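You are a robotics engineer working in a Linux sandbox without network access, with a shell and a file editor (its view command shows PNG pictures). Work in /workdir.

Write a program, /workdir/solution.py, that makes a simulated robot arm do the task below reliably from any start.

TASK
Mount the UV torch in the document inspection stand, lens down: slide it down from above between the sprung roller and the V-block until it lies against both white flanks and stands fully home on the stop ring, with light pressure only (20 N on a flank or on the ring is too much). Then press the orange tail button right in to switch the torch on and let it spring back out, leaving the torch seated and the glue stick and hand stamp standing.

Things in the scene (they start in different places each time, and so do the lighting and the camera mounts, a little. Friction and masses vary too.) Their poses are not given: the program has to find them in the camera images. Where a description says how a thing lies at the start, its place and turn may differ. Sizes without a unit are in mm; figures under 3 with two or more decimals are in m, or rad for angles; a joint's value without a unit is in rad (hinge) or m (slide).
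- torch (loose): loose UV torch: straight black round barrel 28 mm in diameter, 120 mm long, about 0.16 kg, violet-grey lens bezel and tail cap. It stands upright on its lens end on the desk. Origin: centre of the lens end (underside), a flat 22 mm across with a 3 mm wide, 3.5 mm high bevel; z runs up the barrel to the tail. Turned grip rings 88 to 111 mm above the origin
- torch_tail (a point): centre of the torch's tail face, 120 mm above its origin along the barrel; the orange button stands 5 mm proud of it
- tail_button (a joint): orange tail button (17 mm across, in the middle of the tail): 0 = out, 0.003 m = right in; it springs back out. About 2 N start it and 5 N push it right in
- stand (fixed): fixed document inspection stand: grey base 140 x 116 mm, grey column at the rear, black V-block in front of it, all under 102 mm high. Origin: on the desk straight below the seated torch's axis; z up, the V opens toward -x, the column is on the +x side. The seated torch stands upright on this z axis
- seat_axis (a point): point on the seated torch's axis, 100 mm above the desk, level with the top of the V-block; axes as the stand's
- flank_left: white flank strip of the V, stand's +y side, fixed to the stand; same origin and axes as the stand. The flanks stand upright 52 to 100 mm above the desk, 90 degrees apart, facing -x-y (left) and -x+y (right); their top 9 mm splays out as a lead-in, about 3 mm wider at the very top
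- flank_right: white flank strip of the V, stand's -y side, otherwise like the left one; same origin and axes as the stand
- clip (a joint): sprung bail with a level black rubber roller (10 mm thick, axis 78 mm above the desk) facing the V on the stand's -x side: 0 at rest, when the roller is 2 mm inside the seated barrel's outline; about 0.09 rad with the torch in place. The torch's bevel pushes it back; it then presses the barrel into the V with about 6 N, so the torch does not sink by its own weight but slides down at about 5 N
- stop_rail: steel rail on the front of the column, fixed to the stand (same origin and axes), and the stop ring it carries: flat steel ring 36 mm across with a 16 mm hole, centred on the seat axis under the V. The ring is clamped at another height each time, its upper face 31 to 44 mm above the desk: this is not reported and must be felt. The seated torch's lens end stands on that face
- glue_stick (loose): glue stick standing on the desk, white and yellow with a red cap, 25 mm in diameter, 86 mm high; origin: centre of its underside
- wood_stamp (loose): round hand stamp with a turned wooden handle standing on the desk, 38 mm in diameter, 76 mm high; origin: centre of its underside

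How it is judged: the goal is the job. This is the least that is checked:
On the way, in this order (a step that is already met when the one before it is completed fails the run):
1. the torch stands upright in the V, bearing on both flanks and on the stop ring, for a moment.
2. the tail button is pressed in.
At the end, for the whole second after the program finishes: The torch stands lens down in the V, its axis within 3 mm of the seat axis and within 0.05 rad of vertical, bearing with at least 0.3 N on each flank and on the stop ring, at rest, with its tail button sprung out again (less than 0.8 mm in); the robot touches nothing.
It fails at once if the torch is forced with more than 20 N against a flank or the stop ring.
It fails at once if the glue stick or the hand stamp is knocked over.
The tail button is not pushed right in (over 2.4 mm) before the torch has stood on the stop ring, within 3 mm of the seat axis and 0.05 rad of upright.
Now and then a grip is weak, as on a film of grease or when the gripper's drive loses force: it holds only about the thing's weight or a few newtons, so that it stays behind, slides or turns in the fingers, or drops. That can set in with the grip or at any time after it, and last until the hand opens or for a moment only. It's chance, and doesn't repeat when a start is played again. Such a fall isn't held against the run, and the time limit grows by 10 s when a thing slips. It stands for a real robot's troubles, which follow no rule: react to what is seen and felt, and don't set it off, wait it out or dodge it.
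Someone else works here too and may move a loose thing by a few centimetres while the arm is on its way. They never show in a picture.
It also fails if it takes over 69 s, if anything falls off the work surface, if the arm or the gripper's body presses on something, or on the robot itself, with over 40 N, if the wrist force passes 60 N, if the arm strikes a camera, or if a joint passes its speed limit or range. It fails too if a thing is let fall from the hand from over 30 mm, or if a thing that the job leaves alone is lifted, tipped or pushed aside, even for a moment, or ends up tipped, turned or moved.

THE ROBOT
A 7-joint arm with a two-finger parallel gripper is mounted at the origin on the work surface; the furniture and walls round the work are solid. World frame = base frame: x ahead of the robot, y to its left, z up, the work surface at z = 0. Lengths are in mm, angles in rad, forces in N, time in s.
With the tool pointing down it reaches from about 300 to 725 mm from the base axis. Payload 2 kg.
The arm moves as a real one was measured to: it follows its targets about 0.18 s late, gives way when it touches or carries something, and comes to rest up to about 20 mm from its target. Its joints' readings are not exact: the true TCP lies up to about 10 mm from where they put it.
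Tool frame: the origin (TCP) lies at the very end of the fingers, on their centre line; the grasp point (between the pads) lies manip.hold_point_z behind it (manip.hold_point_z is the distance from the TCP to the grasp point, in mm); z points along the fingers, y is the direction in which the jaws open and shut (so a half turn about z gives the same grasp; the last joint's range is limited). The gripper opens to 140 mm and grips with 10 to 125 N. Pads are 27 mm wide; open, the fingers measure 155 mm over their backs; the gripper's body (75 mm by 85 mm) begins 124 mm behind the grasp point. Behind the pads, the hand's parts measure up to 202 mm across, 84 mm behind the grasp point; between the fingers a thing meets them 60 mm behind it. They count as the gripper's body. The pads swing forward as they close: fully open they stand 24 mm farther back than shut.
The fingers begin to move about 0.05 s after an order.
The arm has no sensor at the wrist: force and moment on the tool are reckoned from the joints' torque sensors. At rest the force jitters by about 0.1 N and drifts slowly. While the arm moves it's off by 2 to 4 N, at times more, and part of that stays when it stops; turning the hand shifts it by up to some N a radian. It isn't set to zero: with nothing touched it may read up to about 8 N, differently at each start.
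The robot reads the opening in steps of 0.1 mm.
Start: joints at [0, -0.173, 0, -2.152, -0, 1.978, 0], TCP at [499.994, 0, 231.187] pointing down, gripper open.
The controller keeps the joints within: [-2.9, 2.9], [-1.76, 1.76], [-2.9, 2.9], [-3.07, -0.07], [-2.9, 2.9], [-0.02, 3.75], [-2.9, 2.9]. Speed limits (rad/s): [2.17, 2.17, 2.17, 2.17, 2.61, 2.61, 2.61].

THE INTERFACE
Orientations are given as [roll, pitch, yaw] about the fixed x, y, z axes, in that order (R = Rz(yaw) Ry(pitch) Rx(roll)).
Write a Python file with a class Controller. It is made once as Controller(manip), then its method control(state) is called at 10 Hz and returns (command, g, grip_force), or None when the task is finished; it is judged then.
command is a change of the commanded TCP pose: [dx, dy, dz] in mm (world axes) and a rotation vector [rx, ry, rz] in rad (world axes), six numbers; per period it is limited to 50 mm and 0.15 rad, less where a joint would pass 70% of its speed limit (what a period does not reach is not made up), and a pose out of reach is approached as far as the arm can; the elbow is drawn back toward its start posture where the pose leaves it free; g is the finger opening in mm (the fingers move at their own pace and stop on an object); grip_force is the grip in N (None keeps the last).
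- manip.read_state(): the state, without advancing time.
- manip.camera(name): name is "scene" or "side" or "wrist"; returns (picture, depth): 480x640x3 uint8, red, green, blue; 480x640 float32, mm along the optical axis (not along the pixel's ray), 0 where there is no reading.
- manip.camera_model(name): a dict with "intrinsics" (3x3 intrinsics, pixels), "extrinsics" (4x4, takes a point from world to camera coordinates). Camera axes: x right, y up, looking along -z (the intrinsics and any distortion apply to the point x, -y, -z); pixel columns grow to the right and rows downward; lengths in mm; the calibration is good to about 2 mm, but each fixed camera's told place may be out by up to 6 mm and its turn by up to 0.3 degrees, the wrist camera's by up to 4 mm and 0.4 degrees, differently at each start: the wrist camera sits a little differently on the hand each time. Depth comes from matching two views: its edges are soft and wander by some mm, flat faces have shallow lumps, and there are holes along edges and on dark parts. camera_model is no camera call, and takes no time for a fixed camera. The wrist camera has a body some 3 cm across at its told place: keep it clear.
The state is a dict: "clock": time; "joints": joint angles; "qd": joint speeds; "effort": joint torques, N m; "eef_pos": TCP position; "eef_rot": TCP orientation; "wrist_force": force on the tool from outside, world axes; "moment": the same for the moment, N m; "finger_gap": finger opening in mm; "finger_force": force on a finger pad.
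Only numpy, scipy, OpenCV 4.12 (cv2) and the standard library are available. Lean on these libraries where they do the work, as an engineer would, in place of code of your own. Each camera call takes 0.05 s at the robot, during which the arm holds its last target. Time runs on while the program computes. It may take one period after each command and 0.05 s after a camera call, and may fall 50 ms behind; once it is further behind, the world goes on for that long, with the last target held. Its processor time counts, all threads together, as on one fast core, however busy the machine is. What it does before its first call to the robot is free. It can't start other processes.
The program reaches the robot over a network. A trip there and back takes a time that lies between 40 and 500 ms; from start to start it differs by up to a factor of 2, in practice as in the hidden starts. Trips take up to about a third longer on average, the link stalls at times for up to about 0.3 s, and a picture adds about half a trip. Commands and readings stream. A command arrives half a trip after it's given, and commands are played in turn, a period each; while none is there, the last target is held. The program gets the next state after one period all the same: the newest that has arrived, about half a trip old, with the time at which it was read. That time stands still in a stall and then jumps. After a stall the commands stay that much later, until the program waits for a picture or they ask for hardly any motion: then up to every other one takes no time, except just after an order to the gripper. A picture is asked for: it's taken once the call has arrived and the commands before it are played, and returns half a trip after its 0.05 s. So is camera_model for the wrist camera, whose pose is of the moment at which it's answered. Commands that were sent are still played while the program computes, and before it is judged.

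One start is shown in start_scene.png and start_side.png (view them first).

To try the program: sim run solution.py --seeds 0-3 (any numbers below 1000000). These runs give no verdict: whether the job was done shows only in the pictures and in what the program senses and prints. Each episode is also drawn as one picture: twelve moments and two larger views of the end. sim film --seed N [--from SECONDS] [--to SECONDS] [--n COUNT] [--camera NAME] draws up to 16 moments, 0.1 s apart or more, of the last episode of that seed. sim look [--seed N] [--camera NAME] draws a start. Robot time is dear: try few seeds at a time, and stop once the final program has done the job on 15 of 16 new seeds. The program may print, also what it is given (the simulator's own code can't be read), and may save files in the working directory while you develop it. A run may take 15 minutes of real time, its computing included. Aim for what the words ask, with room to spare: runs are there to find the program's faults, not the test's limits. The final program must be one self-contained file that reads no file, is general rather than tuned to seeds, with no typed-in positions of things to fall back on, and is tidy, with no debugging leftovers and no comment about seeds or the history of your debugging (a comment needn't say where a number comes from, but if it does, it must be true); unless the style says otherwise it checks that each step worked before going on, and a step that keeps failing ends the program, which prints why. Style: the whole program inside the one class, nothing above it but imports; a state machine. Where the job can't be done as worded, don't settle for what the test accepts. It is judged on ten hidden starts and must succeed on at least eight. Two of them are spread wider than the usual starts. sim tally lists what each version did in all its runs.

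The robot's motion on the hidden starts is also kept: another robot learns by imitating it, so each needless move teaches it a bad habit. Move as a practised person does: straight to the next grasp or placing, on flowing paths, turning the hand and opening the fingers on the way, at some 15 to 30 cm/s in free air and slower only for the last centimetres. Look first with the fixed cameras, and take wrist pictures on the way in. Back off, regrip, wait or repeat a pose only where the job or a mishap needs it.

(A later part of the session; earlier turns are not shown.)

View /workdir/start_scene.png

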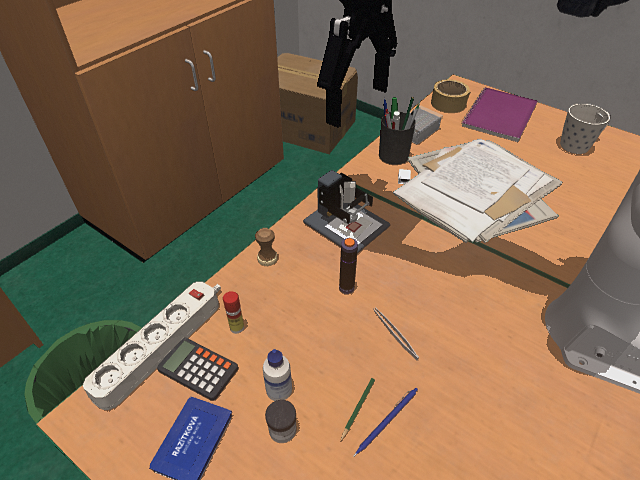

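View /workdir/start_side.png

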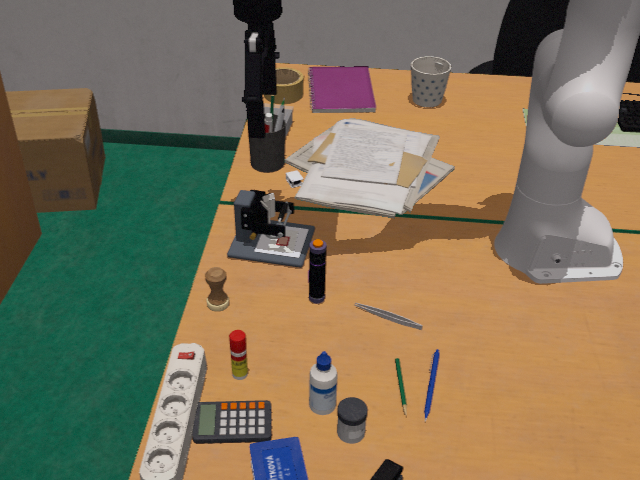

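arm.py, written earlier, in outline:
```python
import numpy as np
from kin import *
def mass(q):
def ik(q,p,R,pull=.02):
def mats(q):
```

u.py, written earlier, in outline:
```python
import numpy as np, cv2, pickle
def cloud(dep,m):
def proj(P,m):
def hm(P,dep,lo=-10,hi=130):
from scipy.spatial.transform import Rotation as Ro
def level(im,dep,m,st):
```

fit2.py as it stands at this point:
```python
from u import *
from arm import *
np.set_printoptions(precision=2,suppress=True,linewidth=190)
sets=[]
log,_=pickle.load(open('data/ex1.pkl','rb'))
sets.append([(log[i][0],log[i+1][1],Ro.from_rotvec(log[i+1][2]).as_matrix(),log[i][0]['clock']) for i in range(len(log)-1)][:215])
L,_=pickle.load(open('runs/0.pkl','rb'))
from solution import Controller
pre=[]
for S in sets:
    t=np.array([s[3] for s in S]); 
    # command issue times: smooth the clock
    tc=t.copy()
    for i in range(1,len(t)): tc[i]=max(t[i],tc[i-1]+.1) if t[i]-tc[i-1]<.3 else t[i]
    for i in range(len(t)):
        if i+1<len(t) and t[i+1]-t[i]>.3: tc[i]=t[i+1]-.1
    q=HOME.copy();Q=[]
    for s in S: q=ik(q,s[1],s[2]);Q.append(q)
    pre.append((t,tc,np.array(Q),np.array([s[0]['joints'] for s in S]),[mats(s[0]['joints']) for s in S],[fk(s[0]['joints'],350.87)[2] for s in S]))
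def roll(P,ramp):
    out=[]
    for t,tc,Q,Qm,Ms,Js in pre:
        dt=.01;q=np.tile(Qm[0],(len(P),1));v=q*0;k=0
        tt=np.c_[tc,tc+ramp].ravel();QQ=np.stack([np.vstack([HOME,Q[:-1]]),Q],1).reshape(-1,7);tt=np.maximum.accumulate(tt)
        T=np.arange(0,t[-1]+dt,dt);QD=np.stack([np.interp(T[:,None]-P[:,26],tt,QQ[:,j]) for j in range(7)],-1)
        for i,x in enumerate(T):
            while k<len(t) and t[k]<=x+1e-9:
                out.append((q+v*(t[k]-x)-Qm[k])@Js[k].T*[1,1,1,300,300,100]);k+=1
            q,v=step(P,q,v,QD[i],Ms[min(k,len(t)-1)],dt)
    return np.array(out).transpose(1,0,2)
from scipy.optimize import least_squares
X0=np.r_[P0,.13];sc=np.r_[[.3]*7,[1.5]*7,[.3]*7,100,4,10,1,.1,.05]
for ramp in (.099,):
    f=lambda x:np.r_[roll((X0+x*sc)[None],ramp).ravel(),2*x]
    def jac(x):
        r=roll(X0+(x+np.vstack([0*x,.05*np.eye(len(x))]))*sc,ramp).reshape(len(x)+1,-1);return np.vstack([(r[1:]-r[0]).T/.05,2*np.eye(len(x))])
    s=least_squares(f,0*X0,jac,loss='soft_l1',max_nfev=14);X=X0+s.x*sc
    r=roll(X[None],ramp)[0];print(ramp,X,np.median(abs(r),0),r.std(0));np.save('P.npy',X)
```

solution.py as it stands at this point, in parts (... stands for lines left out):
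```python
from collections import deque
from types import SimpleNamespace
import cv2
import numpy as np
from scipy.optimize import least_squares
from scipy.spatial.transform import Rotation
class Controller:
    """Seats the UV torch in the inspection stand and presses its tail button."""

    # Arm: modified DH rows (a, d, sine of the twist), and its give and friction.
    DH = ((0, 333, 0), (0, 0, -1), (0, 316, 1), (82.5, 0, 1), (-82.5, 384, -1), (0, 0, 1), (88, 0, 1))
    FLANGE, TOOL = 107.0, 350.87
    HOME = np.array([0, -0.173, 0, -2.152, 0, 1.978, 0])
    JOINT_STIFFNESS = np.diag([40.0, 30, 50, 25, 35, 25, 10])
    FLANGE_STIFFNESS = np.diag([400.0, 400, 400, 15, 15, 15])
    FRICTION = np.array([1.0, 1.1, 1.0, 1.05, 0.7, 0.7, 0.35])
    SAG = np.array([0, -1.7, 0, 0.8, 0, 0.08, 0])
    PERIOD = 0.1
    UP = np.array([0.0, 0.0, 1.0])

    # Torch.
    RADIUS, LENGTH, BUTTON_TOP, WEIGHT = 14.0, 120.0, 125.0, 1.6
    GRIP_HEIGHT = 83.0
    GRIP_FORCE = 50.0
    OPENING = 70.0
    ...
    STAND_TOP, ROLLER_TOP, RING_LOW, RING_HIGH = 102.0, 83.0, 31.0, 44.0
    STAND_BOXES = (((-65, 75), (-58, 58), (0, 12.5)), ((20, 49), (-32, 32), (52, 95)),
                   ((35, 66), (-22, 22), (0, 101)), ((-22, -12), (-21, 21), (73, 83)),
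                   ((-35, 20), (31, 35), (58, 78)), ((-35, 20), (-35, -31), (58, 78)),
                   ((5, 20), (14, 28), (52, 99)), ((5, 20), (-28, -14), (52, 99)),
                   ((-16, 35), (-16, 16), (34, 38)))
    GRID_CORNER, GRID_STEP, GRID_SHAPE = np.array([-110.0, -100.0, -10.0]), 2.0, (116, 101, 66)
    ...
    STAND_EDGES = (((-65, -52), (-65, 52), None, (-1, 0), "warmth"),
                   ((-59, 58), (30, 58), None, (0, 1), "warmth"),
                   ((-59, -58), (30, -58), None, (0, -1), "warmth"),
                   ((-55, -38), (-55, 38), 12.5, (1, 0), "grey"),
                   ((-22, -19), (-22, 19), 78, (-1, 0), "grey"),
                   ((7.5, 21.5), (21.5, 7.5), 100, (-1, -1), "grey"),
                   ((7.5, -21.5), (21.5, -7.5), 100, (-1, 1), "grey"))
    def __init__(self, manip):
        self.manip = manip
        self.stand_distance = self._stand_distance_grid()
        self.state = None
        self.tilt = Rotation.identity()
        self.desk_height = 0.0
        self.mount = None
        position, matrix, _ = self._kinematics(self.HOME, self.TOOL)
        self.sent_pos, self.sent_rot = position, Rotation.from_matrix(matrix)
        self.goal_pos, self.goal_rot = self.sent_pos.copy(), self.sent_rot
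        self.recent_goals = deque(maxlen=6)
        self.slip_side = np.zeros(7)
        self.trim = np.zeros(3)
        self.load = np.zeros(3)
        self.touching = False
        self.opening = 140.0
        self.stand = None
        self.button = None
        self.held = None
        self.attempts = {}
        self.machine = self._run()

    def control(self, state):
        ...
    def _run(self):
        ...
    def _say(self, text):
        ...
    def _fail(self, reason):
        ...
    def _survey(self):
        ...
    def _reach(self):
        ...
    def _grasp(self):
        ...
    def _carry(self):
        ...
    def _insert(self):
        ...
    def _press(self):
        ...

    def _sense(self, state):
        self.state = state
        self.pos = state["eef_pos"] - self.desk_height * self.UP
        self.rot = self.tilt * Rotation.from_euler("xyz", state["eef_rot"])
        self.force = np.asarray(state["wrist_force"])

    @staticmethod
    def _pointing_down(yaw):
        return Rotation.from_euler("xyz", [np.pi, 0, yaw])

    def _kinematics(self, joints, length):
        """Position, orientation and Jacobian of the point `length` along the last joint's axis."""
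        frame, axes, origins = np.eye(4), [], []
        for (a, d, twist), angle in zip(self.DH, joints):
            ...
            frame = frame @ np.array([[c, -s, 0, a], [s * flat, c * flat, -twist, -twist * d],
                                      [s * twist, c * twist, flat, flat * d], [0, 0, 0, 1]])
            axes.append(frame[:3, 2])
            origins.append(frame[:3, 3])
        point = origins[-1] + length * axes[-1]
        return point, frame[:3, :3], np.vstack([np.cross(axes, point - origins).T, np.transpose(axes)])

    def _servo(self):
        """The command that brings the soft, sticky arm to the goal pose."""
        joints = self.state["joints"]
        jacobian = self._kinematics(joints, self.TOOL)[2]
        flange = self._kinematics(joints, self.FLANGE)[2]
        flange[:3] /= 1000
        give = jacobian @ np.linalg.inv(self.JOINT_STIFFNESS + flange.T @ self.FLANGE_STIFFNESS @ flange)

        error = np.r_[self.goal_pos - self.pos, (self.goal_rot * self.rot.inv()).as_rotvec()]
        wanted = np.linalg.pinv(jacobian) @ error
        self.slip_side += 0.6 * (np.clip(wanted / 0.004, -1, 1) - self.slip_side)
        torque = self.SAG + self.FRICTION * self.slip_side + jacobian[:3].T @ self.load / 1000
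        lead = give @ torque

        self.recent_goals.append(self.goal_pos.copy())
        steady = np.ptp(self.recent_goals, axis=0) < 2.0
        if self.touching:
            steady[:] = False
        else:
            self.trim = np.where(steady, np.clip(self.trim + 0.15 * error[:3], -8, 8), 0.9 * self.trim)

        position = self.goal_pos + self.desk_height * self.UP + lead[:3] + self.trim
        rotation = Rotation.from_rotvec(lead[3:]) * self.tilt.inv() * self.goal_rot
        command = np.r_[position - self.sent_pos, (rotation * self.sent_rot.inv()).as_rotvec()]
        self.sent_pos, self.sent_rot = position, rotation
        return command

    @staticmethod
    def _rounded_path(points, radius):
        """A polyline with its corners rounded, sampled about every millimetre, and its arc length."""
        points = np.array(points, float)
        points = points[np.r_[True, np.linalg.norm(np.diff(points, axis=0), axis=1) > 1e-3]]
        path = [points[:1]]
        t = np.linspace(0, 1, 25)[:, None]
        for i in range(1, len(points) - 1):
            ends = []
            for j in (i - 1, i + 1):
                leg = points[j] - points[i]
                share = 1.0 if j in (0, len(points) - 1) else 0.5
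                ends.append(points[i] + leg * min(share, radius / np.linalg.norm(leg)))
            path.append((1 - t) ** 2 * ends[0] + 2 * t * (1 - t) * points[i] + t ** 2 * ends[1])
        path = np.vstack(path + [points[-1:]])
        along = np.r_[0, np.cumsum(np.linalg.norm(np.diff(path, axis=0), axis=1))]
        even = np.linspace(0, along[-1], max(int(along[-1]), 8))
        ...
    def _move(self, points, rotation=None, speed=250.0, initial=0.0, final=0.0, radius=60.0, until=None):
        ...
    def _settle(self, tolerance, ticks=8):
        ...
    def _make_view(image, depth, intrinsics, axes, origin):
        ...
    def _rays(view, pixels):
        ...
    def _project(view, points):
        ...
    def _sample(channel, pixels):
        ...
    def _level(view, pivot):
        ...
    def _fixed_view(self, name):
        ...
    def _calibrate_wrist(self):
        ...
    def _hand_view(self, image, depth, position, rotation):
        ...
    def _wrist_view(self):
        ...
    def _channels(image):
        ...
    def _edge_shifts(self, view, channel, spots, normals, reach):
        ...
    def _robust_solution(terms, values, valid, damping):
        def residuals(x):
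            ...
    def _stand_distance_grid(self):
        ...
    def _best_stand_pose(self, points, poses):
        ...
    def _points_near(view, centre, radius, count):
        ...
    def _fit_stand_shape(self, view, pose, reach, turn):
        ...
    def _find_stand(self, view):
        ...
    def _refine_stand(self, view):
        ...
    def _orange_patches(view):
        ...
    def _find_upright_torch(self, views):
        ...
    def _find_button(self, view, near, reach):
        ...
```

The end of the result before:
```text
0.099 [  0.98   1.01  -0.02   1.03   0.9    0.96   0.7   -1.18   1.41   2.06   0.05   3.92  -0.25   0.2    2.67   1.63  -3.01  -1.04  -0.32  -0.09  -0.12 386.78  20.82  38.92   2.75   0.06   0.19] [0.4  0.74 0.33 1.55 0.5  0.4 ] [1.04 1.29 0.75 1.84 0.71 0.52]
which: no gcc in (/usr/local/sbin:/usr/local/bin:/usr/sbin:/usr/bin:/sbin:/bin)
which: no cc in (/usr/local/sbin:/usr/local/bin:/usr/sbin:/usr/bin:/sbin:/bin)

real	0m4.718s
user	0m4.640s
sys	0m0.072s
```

```bash
cd /workdir; for p in 0 0.001 0.003 0.01; do sed "s/q=ik(q,s\[1\],s\[2\])/q=ik(q,s[1],s[2],$p)/; s/\[:215\]//; s/P.npy/P$p.npy/;s/max_nfev=14/max_nfev=30/" fit2.py > f$p.py; (OMP_NUM_THREADS=1 python3 f$p.py | sed "s/^/$p: /"; rm f$p.py) & done; wait
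```

```text
0.003: 0.099 [  0.85   1.01   0.59   1.1    0.42   0.95   0.49  -0.02   1.75   0.58   0.02   3.43  -0.24  -0.01   1.65   1.63  -1.41  -0.99  -0.07  -0.09  -0.05 389.29  17.2   42.9    2.75   0.1    0.18] [0.34 0.7  0.32 1.46 0.35 0.33] [0.92 1.84 0.6  1.87 0.65 0.49]
0: 0.099 [  1.12   1.01   0.39   1.08   0.53   0.94   0.49  -2.35   1.79   1.09   0.07   0.67  -0.07   0.17   1.66   1.66  -1.53  -1.    -0.06  -0.09  -0.04 384.1   16.23  44.15   2.5    0.13   0.18] [0.32 0.72 0.31 1.19 0.37 0.36] [0.92 1.74 0.63 1.74 0.66 0.52]
0.01: 0.099 [  1.07   1.09   0.22   1.06   1.2    1.13   0.93  -2.31   1.41   0.59  -0.26   7.88  -1.17  -0.12   3.48   1.91  -4.16  -1.22  -0.27  -0.21  -0.14 451.32  31.09  37.8    3.74   0.02   0.2 ] [0.29 0.93 0.29 0.85 0.36 0.21] [0.86 1.43 0.69 1.46 0.64 0.4 ]
0.001: 0.099 [  0.84   1.01   0.62   1.1    0.44   0.95   0.49  -0.04   1.85   0.5    0.07   2.63  -0.17   0.04   1.67   1.65  -1.43  -1.    -0.08  -0.09  -0.05 391.47  16.71  44.24   2.7    0.11   0.18] [0.34 0.75 0.33 1.45 0.35 0.33] [0.94 1.82 0.61 1.85 0.66 0.5 ]
```

```bash
cd /workdir; sed -i "s/q=ik(q,s\[1\],s\[2\])/q=ik(s[0]['joints'],s[1],s[2],0)/; s/\[:215\]//; s/max_nfev=14/max_nfev=30/; s/\[.3\]\*7,100/.02,.3,.02,.3,.02,.3,.02,100/; s/ravel(),2\*x/ravel(),4*x/; s/2\*np.eye(len(x))/4*np.eye(len(x))/" fit2.py; OMP_NUM_THREADS=1 python3 fit2.py
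```

```text
0.099 [  0.71   1.02   0.69   1.04   0.84   0.92   0.45   1.17   1.33   0.86   0.46   1.03   0.12   0.23   0.     1.36   0.    -0.82  -0.01  -0.06  -0.03 338.65  16.01  34.9    2.6    0.12   0.17] [0.28 0.53 0.31 0.15 0.39 0.23] [0.84 0.94 0.69 0.29 0.64 0.43]
```

```bash
cd /workdir; python3 - <<'E'
s=open('solution.py').read()
a=s.index('    def _servo(self)');b=s.index('    @staticmethod\n    def _rounded_path')
s=s[:a]+'''    def _servo(self):
        """The command that brings the soft, sticky arm to the goal pose."""
        joints, clock = self.state["joints"], self.state["clock"]
        jacobian = self._kinematics(joints, self.TOOL)[2]
        inverse = np.linalg.pinv(jacobian)
        flange = self._kinematics(joints, self.FLANGE)[2]
        flange[:3] /= 1000
        stiffness = self.JOINT_STIFFNESS + flange.T @ self.FLANGE_STIFFNESS @ flange

        self.history.append((clock, self.goal_pos.copy(), self.goal_rot))
        _, last_pos, last_rot = self.history[-2]
        stride = self._difference(self.goal_pos, self.goal_rot, last_pos, last_rot)
        joint_stride = inverse @ stride
        self.friction_side = np.clip(self.friction_side + joint_stride / self.T[0], -1, 1)

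        if not self.touching:
            _, due_pos, due_rot = min(self.history, key=lambda entry: abs(entry[0] - clock + self.T[1]))
            error = self._difference(due_pos, due_rot, self.pos, self.rot)
            heading = self.goal_pos - self.history[0][1]
            error[:3] -= heading * (heading @ error[:3]) / (heading @ heading + 4)
            error[5] *= np.abs(stride[5]) < 0.005
            wanted = inverse @ error
            self.trim += self.T[2] * stiffness @ wanted + self.T[3] * self.FRICTION * np.tanh(wanted / self.T[4])
            self.trim = np.clip(self.trim * np.exp(-np.abs(joint_stride) / self.T[5]), -2 * self.FRICTION, 2 * self.FRICTION)

        torque = self.SAG + self.T[6] * self.FRICTION * self.friction_side + self.trim + jacobian[:3].T @ self.load / 1000
        lead = jacobian @ np.linalg.solve(stiffness, torque) + self.T[7] * stride + self.T[8] * (stride - self.stride)
        self.stride = stride
        position = self.goal_pos + self.desk_height * self.UP + lead[:3]
        rotation = Rotation.from_rotvec(lead[3:]) * self.tilt.inv() * self.goal_rot
        command = self._difference(position, rotation, self.sent_pos, self.sent_rot)
        self.sent_pos, self.sent_rot = position, rotation
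        return command

    @staticmethod
    def _difference(position, rotation, from_position, from_rotation):
        return np.r_[position - from_position, (rotation * from_rotation.inv()).as_rotvec()]

'''+s[b:]
s=s.replace("[400.0, 400, 400, 15, 15, 15]","[340.0, 340, 340, 16, 16, 16]").replace("[1.0, 1.1, 1.0, 1.05, 0.7, 0.7, 0.35]","[0.7, 1.0, 0.7, 1.05, 0.85, 0.9, 0.45]").replace("[0, -1.7, 0, 0.8, 0, 0.08, 0])","[0, -1.35, 0, 0.8, 0, 0.06, 0])\n    T = [0.003, 0.35, 0.1, 0.1, 0.004, 0.1, 0.9, 0.5, 0.5]")
s=s.replace("""        self.recent_goals = deque(maxlen=6)
        self.slip_side = np.zeros(7)
        self.trim = np.zeros(3)
""","""        self.history = deque([(0.0, self.sent_pos, self.sent_rot)], maxlen=8)
        self.friction_side = np.zeros(7)
        self.stride = np.zeros(6)
        self.trim = np.zeros(7)
""")
open('solution.py','w').write(s)
E
cat > tune.py <<'E'
from arm import *
from solution import Controller as C
import sys
from multiprocessing import Pool
np.set_printoptions(precision=2,suppress=True,linewidth=190)
C._stand_distance_grid=lambda s:0
X=np.load('P.npy')
class S(C):
    def _run(s):
        s.err=[];t,st=s.case
        def hold(n,first,w):
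            for i in range(n):
                yield True
                if i>=first: s.err.append(np.r_[(s.pos-s.goal_pos)*w,(s.rot*s.goal_rot.inv()).as_rotvec()[:2]*100])
        def chk(w):
            return lambda: s.err.append(np.r_[(s.pos-s.goal_pos)*w,(s.rot*s.goal_rot.inv()).as_rotvec()[:2]*100]) if s.pos[2]<s.zc else None
        yield from s._move([np.r_[t+[-6,6],200],np.r_[t+[-6,6],160]])
        yield from hold(3,9,1)
        s.zc=115
        yield from s._move([np.r_[t,125],np.r_[t,83]],speed=150,until=chk([1,1,0]))
        yield from hold(9,3,1)
        yield from s._move([np.r_[t,225],np.r_[st,225],np.r_[st,205]],radius=45)
        yield from hold(4,3,[1,1,.5]);s.zc=190
        yield from s._move([np.r_[st+[1,-1],190],np.r_[st+[1,-1],160]],speed=60,final=40,until=chk([1.5,1.5,0]))
        yield from s._move([np.r_[st+[1,-1],130]],speed=40,initial=40,until=chk([1.5,1.5,0]))
        yield from hold(6,9,1)
        yield from s._move([np.r_[st,185]],speed=150)
        yield from hold(7,3,.6)
def run(T,k,show=False):
    rng=np.random.default_rng(k);c=S(None);c.T=T;c.case=(rng.uniform([380,100],[600,350]),rng.uniform([430,-40],[530,160]))
    P=X.copy();P[:7]*=rng.uniform(.85,1.15,7);P[14:21]+=rng.normal(0,.12,7);P=P[None];dl=rng.uniform(.11,.26)
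    q=HOME[None].copy();v=0*q;tt=[-1.];cm=[np.r_[c.sent_pos,0,0,0]];R0=c.sent_rot;t=0
    while True:
        p,R,J=fk(q[0],350.87)
        o=c.control(dict(clock=t,joints=q[0],eef_pos=p,eef_rot=Ro.from_matrix(R).as_euler('xyz'),wrist_force=np.zeros(3)))
        if o is None:break
        if show: print('%.1f'%t,c.goal_pos,c.pos-c.goal_pos,(c.rot*c.goal_rot.inv()).as_rotvec()*100)
        tt.append(t+dl+.1);cm.append(np.r_[c.sent_pos,(c.sent_rot*R0.inv()).as_rotvec()])
        if len(tt)==2: tt[0]=dl
        A=np.array(cm[-8:]);ts=t+np.arange(1,6)*.02;D=np.array([np.interp(ts,tt[-8:],a) for a in A.T]).T
        e=np.c_[D[:,:3]-p,(Ro.from_rotvec(D[:,3:])*R0*Ro.from_matrix(R).inv()).as_rotvec()];QD=q[0]+e@np.linalg.pinv(J).T
        m=mats(q[0])
        for qd in QD: q,v=step(P,q,v,qd,m,.02)
        t+=.1
    return np.array(c.err)
def cost(T): return np.mean([np.mean(np.sum(run(T,k)**2,1)) for k in range(6)])
if __name__=='__main__':
    m=np.log(C.T);sd=np.array([.6,.15,.6,.6,.5,.7,.12,.6,.6]);rng=np.random.default_rng(0);print(cost(C.T))
    with Pool(4) as p:
        for it in range(12):
            Z=m+sd*rng.normal(size=(32,9));r=np.array(p.map(cost,list(np.exp(Z))));e=Z[np.argsort(r)[:8]]
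            sd=.6*sd+.4*np.sqrt(((e-m)**2).mean(0));m=e.mean(0);print(np.sort(r)[:3],np.exp(m).round(4).tolist(),flush=True)
    run(np.exp(m),7,True)
E
time OMP_NUM_THREADS=1 python3 tune.py
```

```text
25.062878004307525
[11.44 12.3  12.49] [0.0033, 0.3638, 0.0666, 0.0606, 0.0034, 0.0543, 0.8593, 0.4455, 0.5468]
[6.92 7.39 8.1 ] [0.0041, 0.3546, 0.0552, 0.0577, 0.0046, 0.0621, 0.8048, 0.4018, 0.808]
[6.99 7.   7.34] [0.004, 0.368, 0.0416, 0.0405, 0.004, 0.0506, 0.7992, 0.3062, 0.928]
[6.54 6.92 7.04] [0.004, 0.3591, 0.042, 0.0318, 0.004, 0.0438, 0.805, 0.287, 0.9608]
[6.67 6.83 6.95] [0.0044, 0.379, 0.0465, 0.0267, 0.0045, 0.0396, 0.8334, 0.271, 0.8833]
[6.42 6.53 6.62] [0.0044, 0.3902, 0.0345, 0.0236, 0.0054, 0.0439, 0.852, 0.2644, 1.0293]
[6.06 6.28 6.62] [0.0049, 0.4103, 0.0335, 0.0194, 0.0042, 0.0438, 0.8638, 0.2661, 0.9907]
[6.4  6.48 6.56] [0.0046, 0.4097, 0.027, 0.0274, 0.0041, 0.0604, 0.8632, 0.32, 1.059]
[5.92 5.98 6.  ] [0.0043, 0.4184, 0.0259, 0.021, 0.0039, 0.0788, 0.8735, 0.2466, 1.0094]
[5.81 5.83 5.93] [0.0045, 0.3993, 0.0246, 0.0201, 0.004, 0.094, 0.875, 0.2331, 0.944]
[5.73 5.79 5.79] [0.0045, 0.3954, 0.0203, 0.0168, 0.0041, 0.1132, 0.8867, 0.2406, 1.0522]
[5.75 5.75 5.8 ] [0.0047, 0.4018, 0.0195, 0.016, 0.0037, 0.1295, 0.9057, 0.2321, 1.0516]
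0.0 [499.82   2.86 230.55] [-0.1  -2.86  0.27] [-0.  0.  0.]
0.1 [500.13  11.38 229.75] [ -0.47 -11.38   0.88] [0.   0.04 0.  ]
0.2 [500.63  25.59 228.43] [ -1.06 -25.59   1.93] [0.   0.09 0.  ]
0.3 [501.35  45.49 226.57] [ -1.8  -45.12   3.69] [-0.01  0.11  0.07]
0.4 [502.2   69.55 224.33] [ -2.68 -65.5    5.91] [-0.1   0.12  0.48]
0.5 [503.07  93.83 222.06] [ -3.72 -79.82   8.06] [-0.28  0.12  0.6 ]
0.6 [503.94 118.1  219.8 ] [ -5.4  -87.24   9.68] [-0.25  0.22  0.56]
0.7 [504.81 142.38 217.53] [ -7.73 -89.28  10.11] [-0.11  0.39  0.54]
0.8 [505.67 166.66 215.27] [ -9.38 -89.28   9.49] [-0.08  0.22  0.57]
0.9 [506.54 190.93 213.  ] [-11.05 -90.01   7.94] [-0.12 -0.05  0.58]
1.0 [507.41 215.21 210.74] [-12.06 -91.04   7.19] [-0.16 -0.23  0.57]
1.1 [508.28 239.48 208.47] [-11.57 -91.38   8.18] [-0.07 -0.36  0.53]
1.2 [509.14 263.76 206.21] [-11.06 -91.01   9.34] [ 0.19 -0.39  0.45]
1.3 [509.91 285.09 203.54] [-11.16 -87.22  10.42] [ 0.62 -0.27  0.34]
1.4 [510.5  301.67 198.87] [-11.74 -78.31  13.07] [ 1.2  -0.02  0.19]
1.5 [510.97 314.77 191.82] [-12.38 -66.    17.91] [1.81 0.23 0.05]
1.6 [511.29 323.7  182.79] [-11.12 -53.64  24.41] [ 1.34 -0.09  0.19]
1.7 [511.47 328.91 171.32] [ -9.25 -41.94  32.1 ] [ 0.49 -0.46  0.26]
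1.8 [511.52 330.21 162.87] [ -8.29 -29.63  34.78] [-0.13 -0.32  0.24]
1.9 [511.52 330.3  160.  ] [ -7.94 -19.    30.1 ] [-0.58  0.15  0.22]
2.0 [511.52 330.3  160.  ] [ -6.72 -10.88  20.1 ] [-0.58  0.22  0.2 ]
2.1 [511.52 330.3  160.  ] [-5.09 -5.45  9.48] [-0.42  0.22  0.21]
2.2 [511.52 330.3  160.  ] [-4.23 -3.24  2.08] [-0.4   0.46  0.21]
2.3 [511.97 329.85 157.29] [-4.45 -2.17  1.51] [-0.43  0.62  0.19]
2.4 [513.2  328.62 149.21] [-5.5  -0.62  8.75] [-0.43  0.61  0.19]
2.5 [514.84 326.99 136.03] [-6.97  1.27 21.79] [-0.41  0.55  0.2 ]
2.6 [516.13 325.69 121.76] [-8.1   2.72 35.82] [-0.39  0.52  0.19]
2.7 [516.99 324.84 107.41] [-8.05  4.13 47.78] [-0.25  0.51  0.18]
2.8 [517.41 324.41  94.05] [-5.29  5.21 54.08] [0.04 0.21 0.17]
2.9 [517.51 324.31  85.78] [-2.21  4.22 50.07] [ 0.16 -0.09  0.18]
3.0 [517.52 324.3   83.  ] [-0.38  2.32 38.39] [ 0.14 -0.11  0.2 ]
3.1 [517.52 324.3   83.  ] [ 0.54  0.59 23.76] [ 0.09 -0.01  0.22]
3.2 [517.52 324.3   83.  ] [ 0.68 -0.57 11.3 ] [0.01 0.2  0.15]
3.3 [517.52 324.3   83.  ] [ 0.49 -1.11  3.74] [-0.11  0.44  0.05]
3.4 [517.52 324.3   83.  ] [ 0.56 -1.21  0.79] [-0.19  0.53 -0.03]
3.5 [517.52 324.3   83.  ] [ 0.84 -1.16  0.14] [-0.21  0.45 -0.07]
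3.6 [517.52 324.3   83.  ] [ 1.11 -1.09  0.  ] [-0.22  0.36 -0.09]
3.7 [517.52 324.3   83.  ] [ 1.26 -1.02 -0.07] [-0.22  0.29 -0.1 ]
3.8 [517.52 324.3   83.  ] [ 1.33 -0.96 -0.15] [-0.22  0.25 -0.1 ]
3.9 [517.52 324.3   83.  ] [ 1.36 -0.9  -0.24] [-0.22  0.23 -0.11]
4.0 [517.52 324.3   85.96] [ 1.36 -0.85 -3.29] [-0.22  0.21 -0.1 ]
4.1 [517.52 324.3   94.82] [  1.37  -0.8  -12.24] [-0.22  0.19 -0.1 ]
4.2 [517.52 324.3  109.58] [  1.38  -0.75 -27.08] [-0.22  0.17 -0.1 ]
4.3 [517.52 324.3  130.25] [  1.4   -0.71 -47.7 ] [-0.22  0.15 -0.1 ]
4.4 [517.52 324.3  154.94] [  2.22  -0.48 -70.09] [-0.14 -0.18 -0.1 ]
4.5 [517.52 324.3  177.29] [  2.21  -1.62 -83.74] [-0.52 -0.34 -0.13]
4.6 [517.48 322.93 194.28] [  0.14  -0.52 -84.36] [-0.84  0.22 -0.32]
4.7 [517.32 317.73 207.81] [ -1.81   5.37 -75.09] [-0.77  0.73 -0.15]
4.8 [517.04 308.96 217.19] [ -2.53  14.18 -59.26] [-0.67  0.76  0.06]
4.9 [516.65 296.29 222.98] [ -2.31  26.38 -43.02] [-0.54  0.42  0.17]
5.0 [516.14 279.84 224.99] [ -1.81  40.75 -28.35] [-0.41  0.15  0.21]
5.1 [515.47 258.49 225.  ] [ -1.16  56.35 -16.65] [-0.31  0.05  0.22]
5.2 [514.7  233.72 225.  ] [ 0.97 71.81 -8.25] [-0.22  0.03  0.2 ]
5.3 [513.92 208.93 225.  ] [ 4.87 83.81 -2.93] [ 0.04 -0.15  0.14]
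5.4 [513.15 184.13 225.  ] [ 6.68 90.75 -1.49] [0.1  0.16 0.08]
5.5 [512.38 159.34 225.  ] [ 6.8  93.08 -1.5 ] [0.04 0.77 0.04]
5.6 [511.61 134.55 225.  ] [ 6.87 93.43 -1.21] [0.03 1.13 0.03]
5.7 [510.83 109.75 225.  ] [ 7.05 93.81 -0.72] [0.08 1.17 0.02]
5.8 [510.06  84.96 225.  ] [ 6.86 93.97 -0.36] [0.12 1.1  0.02]
5.9 [509.29  60.17 225.  ] [ 6.31 93.81 -0.14] [0.15 1.03 0.02]
6.0 [508.56  36.82 224.49] [ 5.54 92.01  0.53] [0.18 0.96 0.01]
6.1 [508.02  19.44 221.21] [ 4.52 84.26  3.92] [ 0.24  0.9  -0.02]
6.2 [507.7    9.12 215.21] [ 3.26 69.75 10.02] [ 0.41  0.84 -0.07]
6.3 [507.58   5.32 207.94] [ 1.84 49.6  17.24] [ 0.7   0.77 -0.14]
6.4 [507.57   5.04 205.  ] [ 0.6  29.08 19.02] [ 1.03  0.64 -0.21]
6.5 [507.57   5.04 205.  ] [ 0.26 14.56 15.35] [ 1.3   0.34 -0.26]
6.6 [507.57   5.04 205.  ] [0.12 6.82 9.57] [ 1.44  0.02 -0.24]
6.7 [507.57   5.04 205.  ] [-0.77  4.43  4.52] [ 1.48 -0.07 -0.18]
6.8 [507.57   5.04 205.  ] [-1.44  4.11  2.6 ] [ 1.48 -0.02 -0.11]
6.9 [507.75   4.86 201.97] [-1.7   4.11  5.15] [ 1.48 -0.03 -0.11]
7.0 [508.03   4.58 195.93] [-2.03  4.24 10.82] [ 1.47 -0.04 -0.12]
7.1 [508.23   4.38 189.89] [-2.25  4.33 16.63] [ 1.47 -0.05 -0.12]
7.2 [508.37   4.24 183.84] [-2.64  4.34 22.04] [ 1.46 -0.   -0.12]
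7.3 [508.46   4.15 177.79] [-2.81  4.28 25.04] [ 1.45 -0.02 -0.14]
7.4 [508.53   4.08 171.74] [-2.06  4.17 25.51] [ 1.44 -0.17 -0.16]
7.5 [508.56   4.05 165.69] [-1.53  4.03 25.31] [ 1.42 -0.14 -0.19]
7.6 [508.57   4.04 160.  ] [-1.13  3.87 24.62] [ 1.4  -0.05 -0.21]
7.7 [508.57   4.04 156.08] [-0.83  3.7  22.24] [ 1.38  0.02 -0.23]
7.8 [508.57   4.04 152.16] [-0.65  3.54 20.  ] [ 1.36  0.08 -0.25]
7.9 [508.57   4.04 148.23] [-0.57  3.39 17.98] [ 1.34  0.13 -0.27]
8.0 [508.57   4.04 144.31] [-0.62  3.25 16.75] [ 1.32  0.21 -0.28]
8.1 [508.57   4.04 140.39] [-0.64  3.13 16.61] [ 1.31  0.27 -0.29]
8.2 [508.57   4.04 136.47] [-0.55  3.01 16.59] [ 1.29  0.25 -0.3 ]
8.3 [508.57   4.04 132.54] [-0.49  2.9  16.56] [ 1.28  0.22 -0.3 ]
8.4 [508.57   4.04 130.  ] [-0.47  2.8  15.15] [ 1.26  0.2  -0.31]
8.5 [508.57   4.04 130.  ] [-0.48  2.7  11.2 ] [ 1.24  0.18 -0.31]
8.6 [508.57   4.04 130.  ] [-0.49  2.6   7.27] [ 1.23  0.16 -0.32]
8.7 [508.57   4.04 130.  ] [-0.55  2.51  3.74] [ 1.21  0.17 -0.32]
8.8 [508.57   4.04 130.  ] [-0.62  2.44  1.7 ] [ 1.2   0.22 -0.32]
8.9 [508.57   4.04 130.  ] [-0.54  2.39  1.14] [ 1.19  0.22 -0.31]
9.0 [508.57   4.04 130.  ] [-0.46  2.34  0.91] [ 1.18  0.21 -0.3 ]
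9.1 [508.51   4.1  133.18] [-0.35  2.23 -2.39] [ 1.17  0.19 -0.3 ]
9.2 [508.34   4.27 142.68] [ -0.18   2.01 -12.01] [ 1.16  0.19 -0.29]
9.3 [508.07   4.54 157.5 ] [  0.08   1.7  -26.94] [ 1.15  0.19 -0.28]
9.4 [507.8    4.81 172.32] [  0.36   1.38 -41.73] [ 1.14  0.19 -0.27]
9.5 [507.63   4.98 181.82] [  1.25   1.18 -49.07] [ 1.13 -0.06 -0.25]
9.6 [507.57   5.04 185.  ] [  0.01   1.18 -42.92] [ 1.13  0.44 -0.21]
9.7 [507.57   5.04 185.  ] [ -1.43   1.23 -27.94] [ 1.13  0.91 -0.13]
9.8 [507.57   5.04 185.  ] [ -1.41   1.14 -13.46] [ 1.09  0.68 -0.05]
9.9 [507.57   5.04 185.  ] [-0.69  0.94 -4.37] [1.02 0.17 0.02]
10.0 [507.57   5.04 185.  ] [-0.29  0.69 -0.94] [ 0.93 -0.11  0.07]
10.1 [507.57   5.04 185.  ] [-0.35  0.44 -0.26] [ 0.84 -0.12  0.12]
10.2 [507.57   5.04 185.  ] [-0.48  0.22 -0.09] [ 0.76 -0.07  0.16]
10.3 [507.57   5.04 185.  ] [-0.57  0.04 -0.  ] [ 0.7  -0.05  0.19]

real	1m9.294s
user	4m28.392s
sys	0m0.568s
```

```bash
cd /workdir; python3 - <<'E'
s=open('solution.py').read()
s=s.replace("""        self.friction_side = np.clip(self.friction_side + joint_stride / self.T[0], -1, 1)
""","""        self.friction_side += joint_stride / self.T[0]
""")
s=s.replace("""            self.trim += self.T[2] * stiffness @ wanted + self.T[3] * self.FRICTION * np.tanh(wanted / self.T[4])
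""","""            self.friction_side += self.T[3] * np.tanh(wanted / self.T[4])
            self.trim += self.T[2] * stiffness @ wanted
""")
s=s.replace("""        torque = self.SAG""","""        self.friction_side = np.clip(self.friction_side, -1, 1)
        torque = self.SAG""")
s=s.replace("T = [0.003, 0.35, 0.1, 0.1, 0.004, 0.1, 0.9, 0.5, 0.5]","T = [0.004, 0.39, 0.04, 0.2, 0.005, 0.1, 0.85, 0.3, 1.0]")
open('solution.py','w').write(s)
E
sed -i 's/range(6)\])/range(10)])/' tune.py; time OMP_NUM_THREADS=1 python3 tune.py
```

```text
5.845215275381499
[4.39 5.68 5.84] [0.0036, 0.3886, 0.0433, 0.2605, 0.004, 0.1118, 0.9075, 0.2711, 0.9137]
[4.92 5.54 5.61] [0.0042, 0.3904, 0.051, 0.332, 0.0049, 0.0781, 0.8959, 0.2521, 0.9502]
[4.92 5.03 5.29] [0.0035, 0.3887, 0.0442, 0.3901, 0.0043, 0.0641, 0.8875, 0.1799, 0.845]
[4.43 5.09 5.17] [0.0031, 0.3649, 0.0447, 0.4371, 0.0039, 0.0715, 0.896, 0.252, 0.8603]
[4.37 4.98 5.13] [0.003, 0.3782, 0.0573, 0.5355, 0.0037, 0.0782, 0.9175, 0.296, 0.9939]
[3.88 4.14 4.29] [0.0025, 0.3755, 0.0529, 0.7244, 0.0038, 0.1039, 0.9364, 0.2464, 0.9219]
[3.98 4.34 4.39] [0.0026, 0.3891, 0.0479, 0.6887, 0.0032, 0.1045, 0.9382, 0.2656, 0.9155]
[3.76 4.   4.08] [0.0021, 0.3818, 0.0404, 0.9843, 0.003, 0.121, 0.9569, 0.2899, 0.9455]
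[3.67 3.8  3.89] [0.0019, 0.388, 0.043, 0.8624, 0.0031, 0.1351, 0.9691, 0.238, 0.9709]
[3.32 3.62 3.88] [0.0017, 0.3794, 0.0374, 0.9756, 0.0033, 0.1787, 0.9815, 0.227, 0.9879]
[3.2  3.46 3.54] [0.0014, 0.3793, 0.0365, 0.9832, 0.003, 0.1879, 1.0048, 0.3013, 1.0228]
[3.26 3.34 3.52] [0.0015, 0.389, 0.0366, 0.925, 0.0026, 0.2, 1.0167, 0.3148, 1.0298]
0.0 [499.82   2.86 230.55] [-0.1  -2.86  0.27] [-0.  0.  0.]
0.1 [500.13  11.38 229.75] [ -0.47 -11.38   0.88] [0.   0.04 0.  ]
0.2 [500.63  25.59 228.43] [ -1.06 -25.59   1.93] [0.   0.09 0.  ]
0.3 [501.35  45.49 226.57] [ -1.8  -44.94   3.67] [-0.01  0.12  0.1 ]
0.4 [502.2   69.55 224.33] [ -2.68 -64.64   5.85] [-0.09  0.12  0.46]
0.5 [503.07  93.83 222.06] [ -3.81 -77.86   7.76] [-0.07  0.17  0.44]
0.6 [503.94 118.1  219.8 ] [ -5.46 -84.53   8.97] [0.08 0.3  0.36]
0.7 [504.81 142.38 217.53] [ -6.86 -86.42   9.27] [0.15 0.23 0.36]
0.8 [505.67 166.66 215.27] [ -8.22 -86.34   8.51] [ 0.12 -0.02  0.39]
0.9 [506.54 190.93 213.  ] [ -9.89 -87.1    7.31] [ 0.01 -0.23  0.41]
1.0 [507.41 215.21 210.74] [-10.12 -87.96   7.77] [-0.03 -0.36  0.4 ]
1.1 [508.28 239.48 208.47] [ -9.78 -88.27   8.84] [ 0.07 -0.44  0.36]
1.2 [509.14 263.76 206.21] [ -9.83 -88.     9.59] [ 0.33 -0.39  0.28]
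1.3 [509.91 285.09 203.54] [-10.37 -84.28  10.33] [ 0.75 -0.22  0.17]
1.4 [510.5  301.67 198.87] [-10.95 -75.91  12.82] [ 1.15 -0.03  0.09]
1.5 [510.97 314.77 191.82] [ -9.92 -66.78  17.56] [ 0.62 -0.34  0.22]
1.6 [511.29 323.7  182.79] [ -8.58 -54.18  23.87] [ 0.18 -0.69  0.23]
1.7 [511.47 328.91 171.32] [ -7.58 -40.79  31.43] [-0.08 -0.77  0.21]
1.8 [511.52 330.21 162.87] [ -7.05 -27.88  34.06] [-0.38 -0.46  0.19]
1.9 [511.52 330.3  160.  ] [ -6.43 -17.13  29.31] [-0.62 -0.03  0.17]
2.0 [511.52 330.3  160.  ] [-4.79 -9.02 19.07] [-0.47 -0.05  0.15]
2.1 [511.52 330.3  160.  ] [-3.06 -3.82  8.35] [-0.26 -0.03  0.14]
2.2 [511.52 330.3  160.  ] [-2.   -2.12  1.02] [-0.22  0.24  0.16]
2.3 [511.97 329.85 157.29] [-2.64 -1.75  0.67] [-0.32  0.57  0.18]
2.4 [513.2  328.62 149.21] [-3.77 -0.41  8.46] [-0.32  0.61  0.17]
2.5 [514.84 326.99 136.03] [-4.3   1.98 22.67] [-0.19  0.42  0.15]
2.6 [516.13 325.69 121.76] [-5.07  3.59 37.04] [-0.14  0.37  0.13]
2.7 [516.99 324.84 107.41] [-5.32  4.48 48.53] [-0.14  0.47  0.1 ]
2.8 [517.41 324.41  94.05] [-2.62  4.77 53.61] [0.11 0.01 0.08]
2.9 [517.51 324.31  85.78] [-0.2   3.4  48.42] [ 0.25 -0.34  0.06]
3.0 [517.52 324.3   83.  ] [ 0.82  1.58 36.19] [ 0.24 -0.31  0.09]
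3.1 [517.52 324.3   83.  ] [ 1.13  0.22 21.56] [ 0.18 -0.17  0.11]
3.2 [517.52 324.3   83.  ] [ 0.94 -0.49  9.37] [0.07 0.04 0.05]
3.3 [517.52 324.3   83.  ] [ 0.63 -0.74  2.19] [-0.06  0.28 -0.04]
3.4 [517.52 324.3   83.  ] [ 0.31 -1.08 -0.26] [-0.23  0.44 -0.1 ]
3.5 [517.52 324.3   83.  ] [ 0.32 -1.22 -0.41] [-0.3   0.41 -0.12]
3.6 [517.52 324.3   83.  ] [ 0.33 -1.22 -0.44] [-0.33  0.38 -0.12]
3.7 [517.52 324.3   83.  ] [ 0.38 -1.12 -0.41] [-0.34  0.33 -0.1 ]
3.8 [517.52 324.3   83.  ] [ 0.49 -0.9  -0.32] [-0.3   0.27 -0.09]
3.9 [517.52 324.3   83.  ] [ 0.63 -0.61 -0.22] [-0.26  0.19 -0.07]
4.0 [517.52 324.3   85.96] [ 0.74 -0.31 -3.09] [-0.21  0.12 -0.05]
4.1 [517.52 324.3   94.82] [  0.78  -0.05 -11.88] [-0.17  0.07 -0.03]
4.2 [517.52 324.3  109.58] [  0.7    0.24 -26.58] [-0.13  0.05 -0.  ]
4.3 [517.52 324.3  130.25] [  0.64   0.63 -46.8 ] [-0.08  0.    0.05]
4.4 [517.52 324.3  154.94] [  0.47   0.56 -68.22] [-0.09 -0.09  0.09]
4.5 [517.52 324.3  177.29] [ -0.96  -0.3  -80.96] [-0.3   0.48  0.11]
4.6 [517.48 322.93 194.28] [ -1.83   0.65 -81.13] [-0.42  1.05  0.22]
4.7 [517.32 317.73 207.81] [ -2.16   5.53 -71.97] [-0.48  1.3   0.32]
4.8 [517.04 308.96 217.19] [ -2.13  13.89 -56.44] [-0.49  1.18  0.36]
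4.9 [516.65 296.29 222.98] [ -1.74  26.1  -40.52] [-0.4   0.77  0.38]
5.0 [516.14 279.84 224.99] [ -1.3   40.59 -26.16] [-0.3   0.44  0.38]
5.1 [515.47 258.49 225.  ] [ -0.62  55.78 -14.81] [-0.27  0.28  0.33]
5.2 [514.7  233.72 225.  ] [ 1.66 70.53 -6.63] [-0.23  0.24  0.26]
5.3 [513.92 208.93 225.  ] [ 4.96 81.99 -2.03] [0.04 0.07 0.19]
5.4 [513.15 184.13 225.  ] [ 6.08 88.62 -1.03] [0.11 0.44 0.14]
5.5 [512.38 159.34 225.  ] [ 6.84 91.12 -1.3 ] [0.19 0.75 0.12]
5.6 [511.61 134.55 225.  ] [ 7.63 91.56 -1.31] [0.31 0.82 0.11]
5.7 [510.83 109.75 225.  ] [ 7.77 91.77 -1.01] [0.37 0.83 0.11]
5.8 [510.06  84.96 225.  ] [ 7.29 91.77 -0.65] [0.38 0.83 0.12]
5.9 [509.29  60.17 225.  ] [ 6.48 91.54 -0.3 ] [0.38 0.81 0.13]
6.0 [508.56  36.82 224.49] [ 5.53 89.73  0.5 ] [0.38 0.76 0.12]
6.1 [508.02  19.44 221.21] [ 4.37 82.03  3.99] [0.43 0.71 0.1 ]
6.2 [507.7    9.12 215.21] [ 3.   67.61 10.13] [0.61 0.65 0.06]
6.3 [507.58   5.32 207.94] [ 1.52 47.54 17.34] [ 0.9   0.58 -0.01]
6.4 [507.57   5.04 205.  ] [ 0.45 27.12 19.08] [ 1.21  0.39 -0.08]
6.5 [507.57   5.04 205.  ] [ 0.57 12.41 15.26] [ 1.28 -0.05 -0.06]
6.6 [507.57   5.04 205.  ] [0.53 3.87 9.28] [ 0.93 -0.42  0.07]
6.7 [507.57   5.04 205.  ] [-0.48  1.25  3.99] [ 0.56 -0.45  0.19]
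6.8 [507.57   5.04 205.  ] [-1.33  0.49  1.99] [ 0.28 -0.2   0.34]
6.9 [507.75   4.86 201.97] [-1.64  0.25  4.53] [ 0.1  -0.1   0.44]
7.0 [508.03   4.58 195.93] [-2.05  0.56 10.08] [-0.01  0.    0.42]
7.1 [508.23   4.38 189.89] [-2.35  1.2  15.73] [-0.07  0.09  0.33]
7.2 [508.37   4.24 183.84] [-2.7   1.85 20.96] [-0.12  0.25  0.24]
7.3 [508.46   4.15 177.79] [-2.6   2.12 23.95] [-0.14  0.34  0.16]
7.4 [508.53   4.08 171.74] [-1.16  2.17 24.24] [-0.14 -0.06  0.11]
7.5 [508.56   4.05 165.69] [-0.52  2.16 23.81] [-0.14 -0.22  0.1 ]
7.6 [508.57   4.04 160.  ] [-0.38  1.97 23.03] [-0.14 -0.22  0.06]
7.7 [508.57   4.04 156.08] [-0.34  1.23 20.71] [-0.11 -0.18 -0.07]
7.8 [508.57   4.04 152.16] [-0.3   0.12 18.59] [-0.09 -0.15 -0.12]
7.9 [508.57   4.04 148.23] [-0.3  -0.85 16.68] [-0.05 -0.12  0.02]
8.0 [508.57   4.04 144.31] [-0.41 -1.45 15.52] [-0.03 -0.04  0.15]
8.1 [508.57   4.04 140.39] [-0.49 -1.69 15.45] [-0.01  0.02  0.23]
8.2 [508.57   4.04 136.47] [-0.44 -1.71 15.49] [0.01 0.02 0.24]
8.3 [508.57   4.04 132.54] [-0.42 -1.67 15.5 ] [0.02 0.   0.23]
8.4 [508.57   4.04 130.  ] [-0.44 -1.58 14.11] [ 0.04 -0.01  0.22]
8.5 [508.57   4.04 130.  ] [-0.47 -1.31 10.19] [ 0.05 -0.01  0.19]
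8.6 [508.57   4.04 130.  ] [-0.49 -0.6   6.28] [ 0.06 -0.    0.14]
8.7 [508.57   4.04 130.  ] [-0.56  0.44  2.77] [0.06 0.03 0.1 ]
8.8 [508.57   4.04 130.  ] [-0.6   1.27  0.89] [0.06 0.12 0.05]
8.9 [508.57   4.04 130.  ] [-0.66  1.67  0.45] [ 0.06  0.17 -0.01]
9.0 [508.57   4.04 130.  ] [-0.67  1.8   0.31] [ 0.06  0.19 -0.05]
9.1 [508.51   4.1  133.18] [-0.56  1.78 -2.91] [ 0.06  0.19 -0.05]
9.2 [508.34   4.27 142.68] [ -0.31   1.6  -12.45] [ 0.06  0.18 -0.05]
9.3 [508.07   4.54 157.5 ] [  0.02   1.25 -27.31] [ 0.05  0.17 -0.05]
9.4 [507.8    4.81 172.32] [  0.53   0.71 -41.82] [ 0.04  0.11 -0.05]
9.5 [507.63   4.98 181.82] [  0.99  -0.1  -47.51] [ 0.02  0.11 -0.02]
9.6 [507.57   5.04 185.  ] [ -0.92  -0.86 -40.15] [-0.01  0.87  0.07]
9.7 [507.57   5.04 185.  ] [ -2.09  -1.27 -24.94] [-0.03  1.19  0.17]
9.8 [507.57   5.04 185.  ] [ -1.9   -1.43 -10.86] [-0.04  0.86  0.23]
9.9 [507.57   5.04 185.  ] [-1.15 -1.53 -2.4 ] [-0.05  0.33  0.25]
10.0 [507.57   5.04 185.  ] [-0.54 -1.58  0.25] [-0.06 -0.06  0.25]
10.1 [507.57   5.04 185.  ] [-0.46 -1.6   0.51] [-0.07 -0.11  0.25]
10.2 [507.57   5.04 185.  ] [-0.45 -1.57  0.52] [-0.07 -0.13  0.19]
10.3 [507.57   5.04 185.  ] [-0.43 -1.42  0.52] [-0.07 -0.13  0.08]

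real	1m53.767s
user	7m23.971s
sys	0m0.455s
```

```bash
cd /workdir; cat > t1.py <<'E'
from u import *
from solution import Controller as C
np.set_printoptions(precision=2,suppress=True,linewidth=190)
log,pics=pickle.load(open('runs/0.pkl','rb'));c=C(None)
o=[]
for p in pics[3:]:
    v=C._make_view(p['image'],p['depth'],p['K'],p['axes'],p['origin']);b=c._find_button(v,np.zeros(3),1e4)
    print(p['t'],'h %.2f'%p['h'],p['pos'],b,p['rot'].inv().apply(b-p['pos']),p['stand'])
    P=cloud(p['depth'],dict(intrinsics=p['K'],extrinsics=np.linalg.inv(np.r_[np.c_[p['axes'],p['origin']],[[0,0,0,1]]])))[p['depth']>0]-b
    k=(abs(P[:,1])<9)&(abs(P[:,0])<40);Q=P[k]
    im=np.zeros((600,320,3),np.uint8);im[np.clip((-Q[:,2]*4+20).astype(int),0,599),(Q[:,0]*4+160).astype(int)]=255;im[:,160-56,2]=255;im[520,:,1]=255;o.append(im)
    Q=Q[(Q[:,2]<-45)&(Q[:,2]>-118)];th=np.arange(-.3,.3,.004)
    r=np.hypot(Q[:,0]*np.cos(th[:,None])+Q[:,2]*np.sin(th[:,None]),Q[:,1]);sc=np.exp(-(r-14)**2/2).sum(1);print('   tilt',th[sc.argmax()].round(3),sc.max().round())
cv2.imwrite('m.png',np.hstack(o))
E
python3 t1.py
```

View /workdir/m.png

```text
2.7667 h -5.32 [433.79 240.29 170.79] [449.39 234.79 124.78] [15.47  5.41 46.07] [502.32  89.27  -0.19]
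   tilt 0.008 418.0
4.5167 h 0.15 [452.33 234.28  83.45] [449.18 236.22 124.8 ] [ -2.92  -1.68 -41.37] [502.32  89.27  -0.19]
   tilt 0.008 788.0
7.5583 h 0.96 [505.34  91.62 201.02] [501.73  91.29 240.28] [ -3.6   -0.05 -39.26] [502.32  89.27  -0.19]
   tilt 0.012 542.0
9.2917 h -1.69 [505.91  90.46 147.27] [502.02  90.48 186.55] [ -3.62  -0.03 -39.31] [502.55  91.32  -0.19]
   tilt 0.012 595.0
12.0333 h 4.55 [508.38  91.83 165.22] [501.98  91.48 166.51] [-6.4   0.33 -1.28] [502.55  91.32  -0.19]
   tilt 0.008 324.0
15.275 h -0.30 [506.06  90.29 214.42] [500.44  90.94 166.7 ] [-5.86 -0.61 47.69] [502.55  91.32  -0.19]
   tilt -0.068 186.0
```

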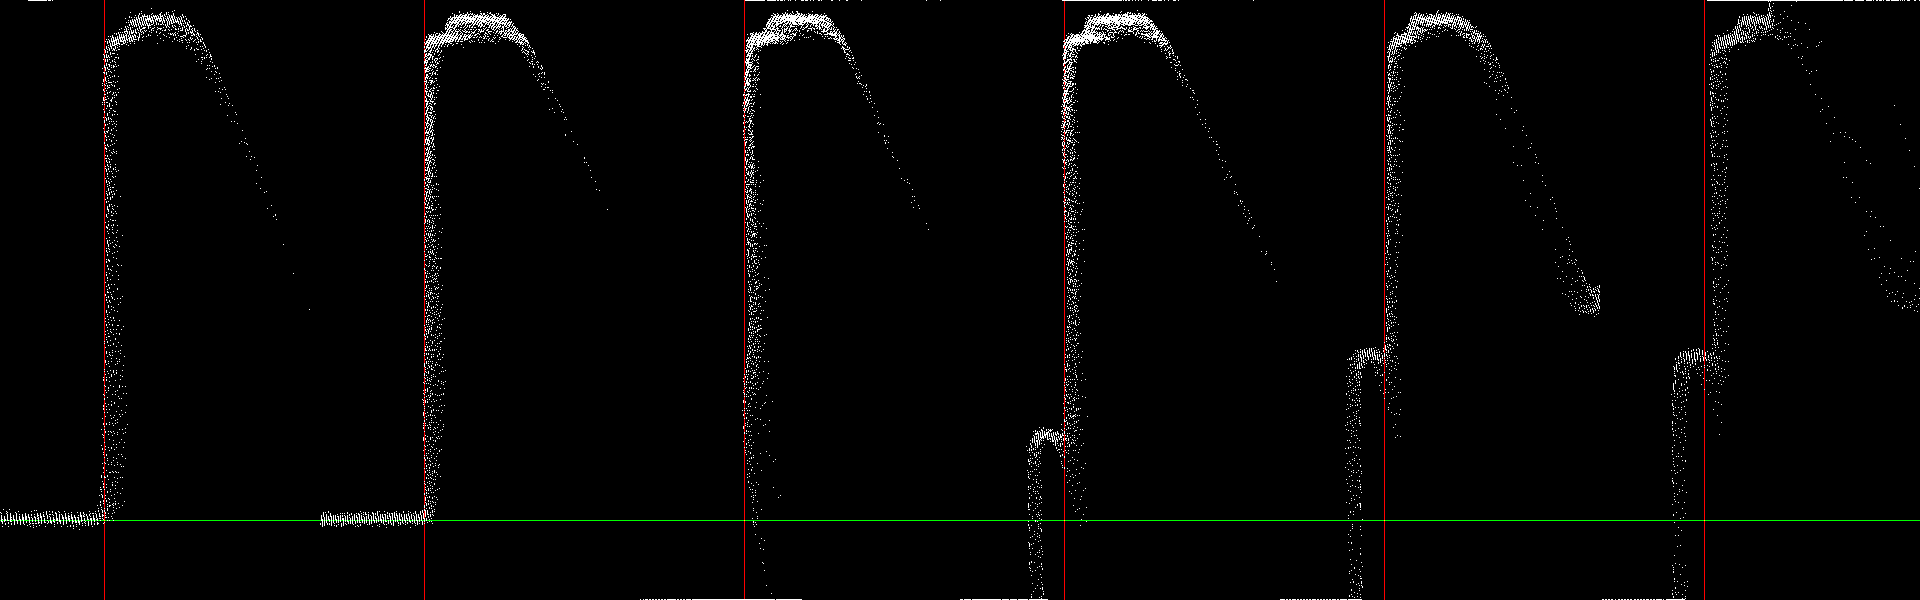

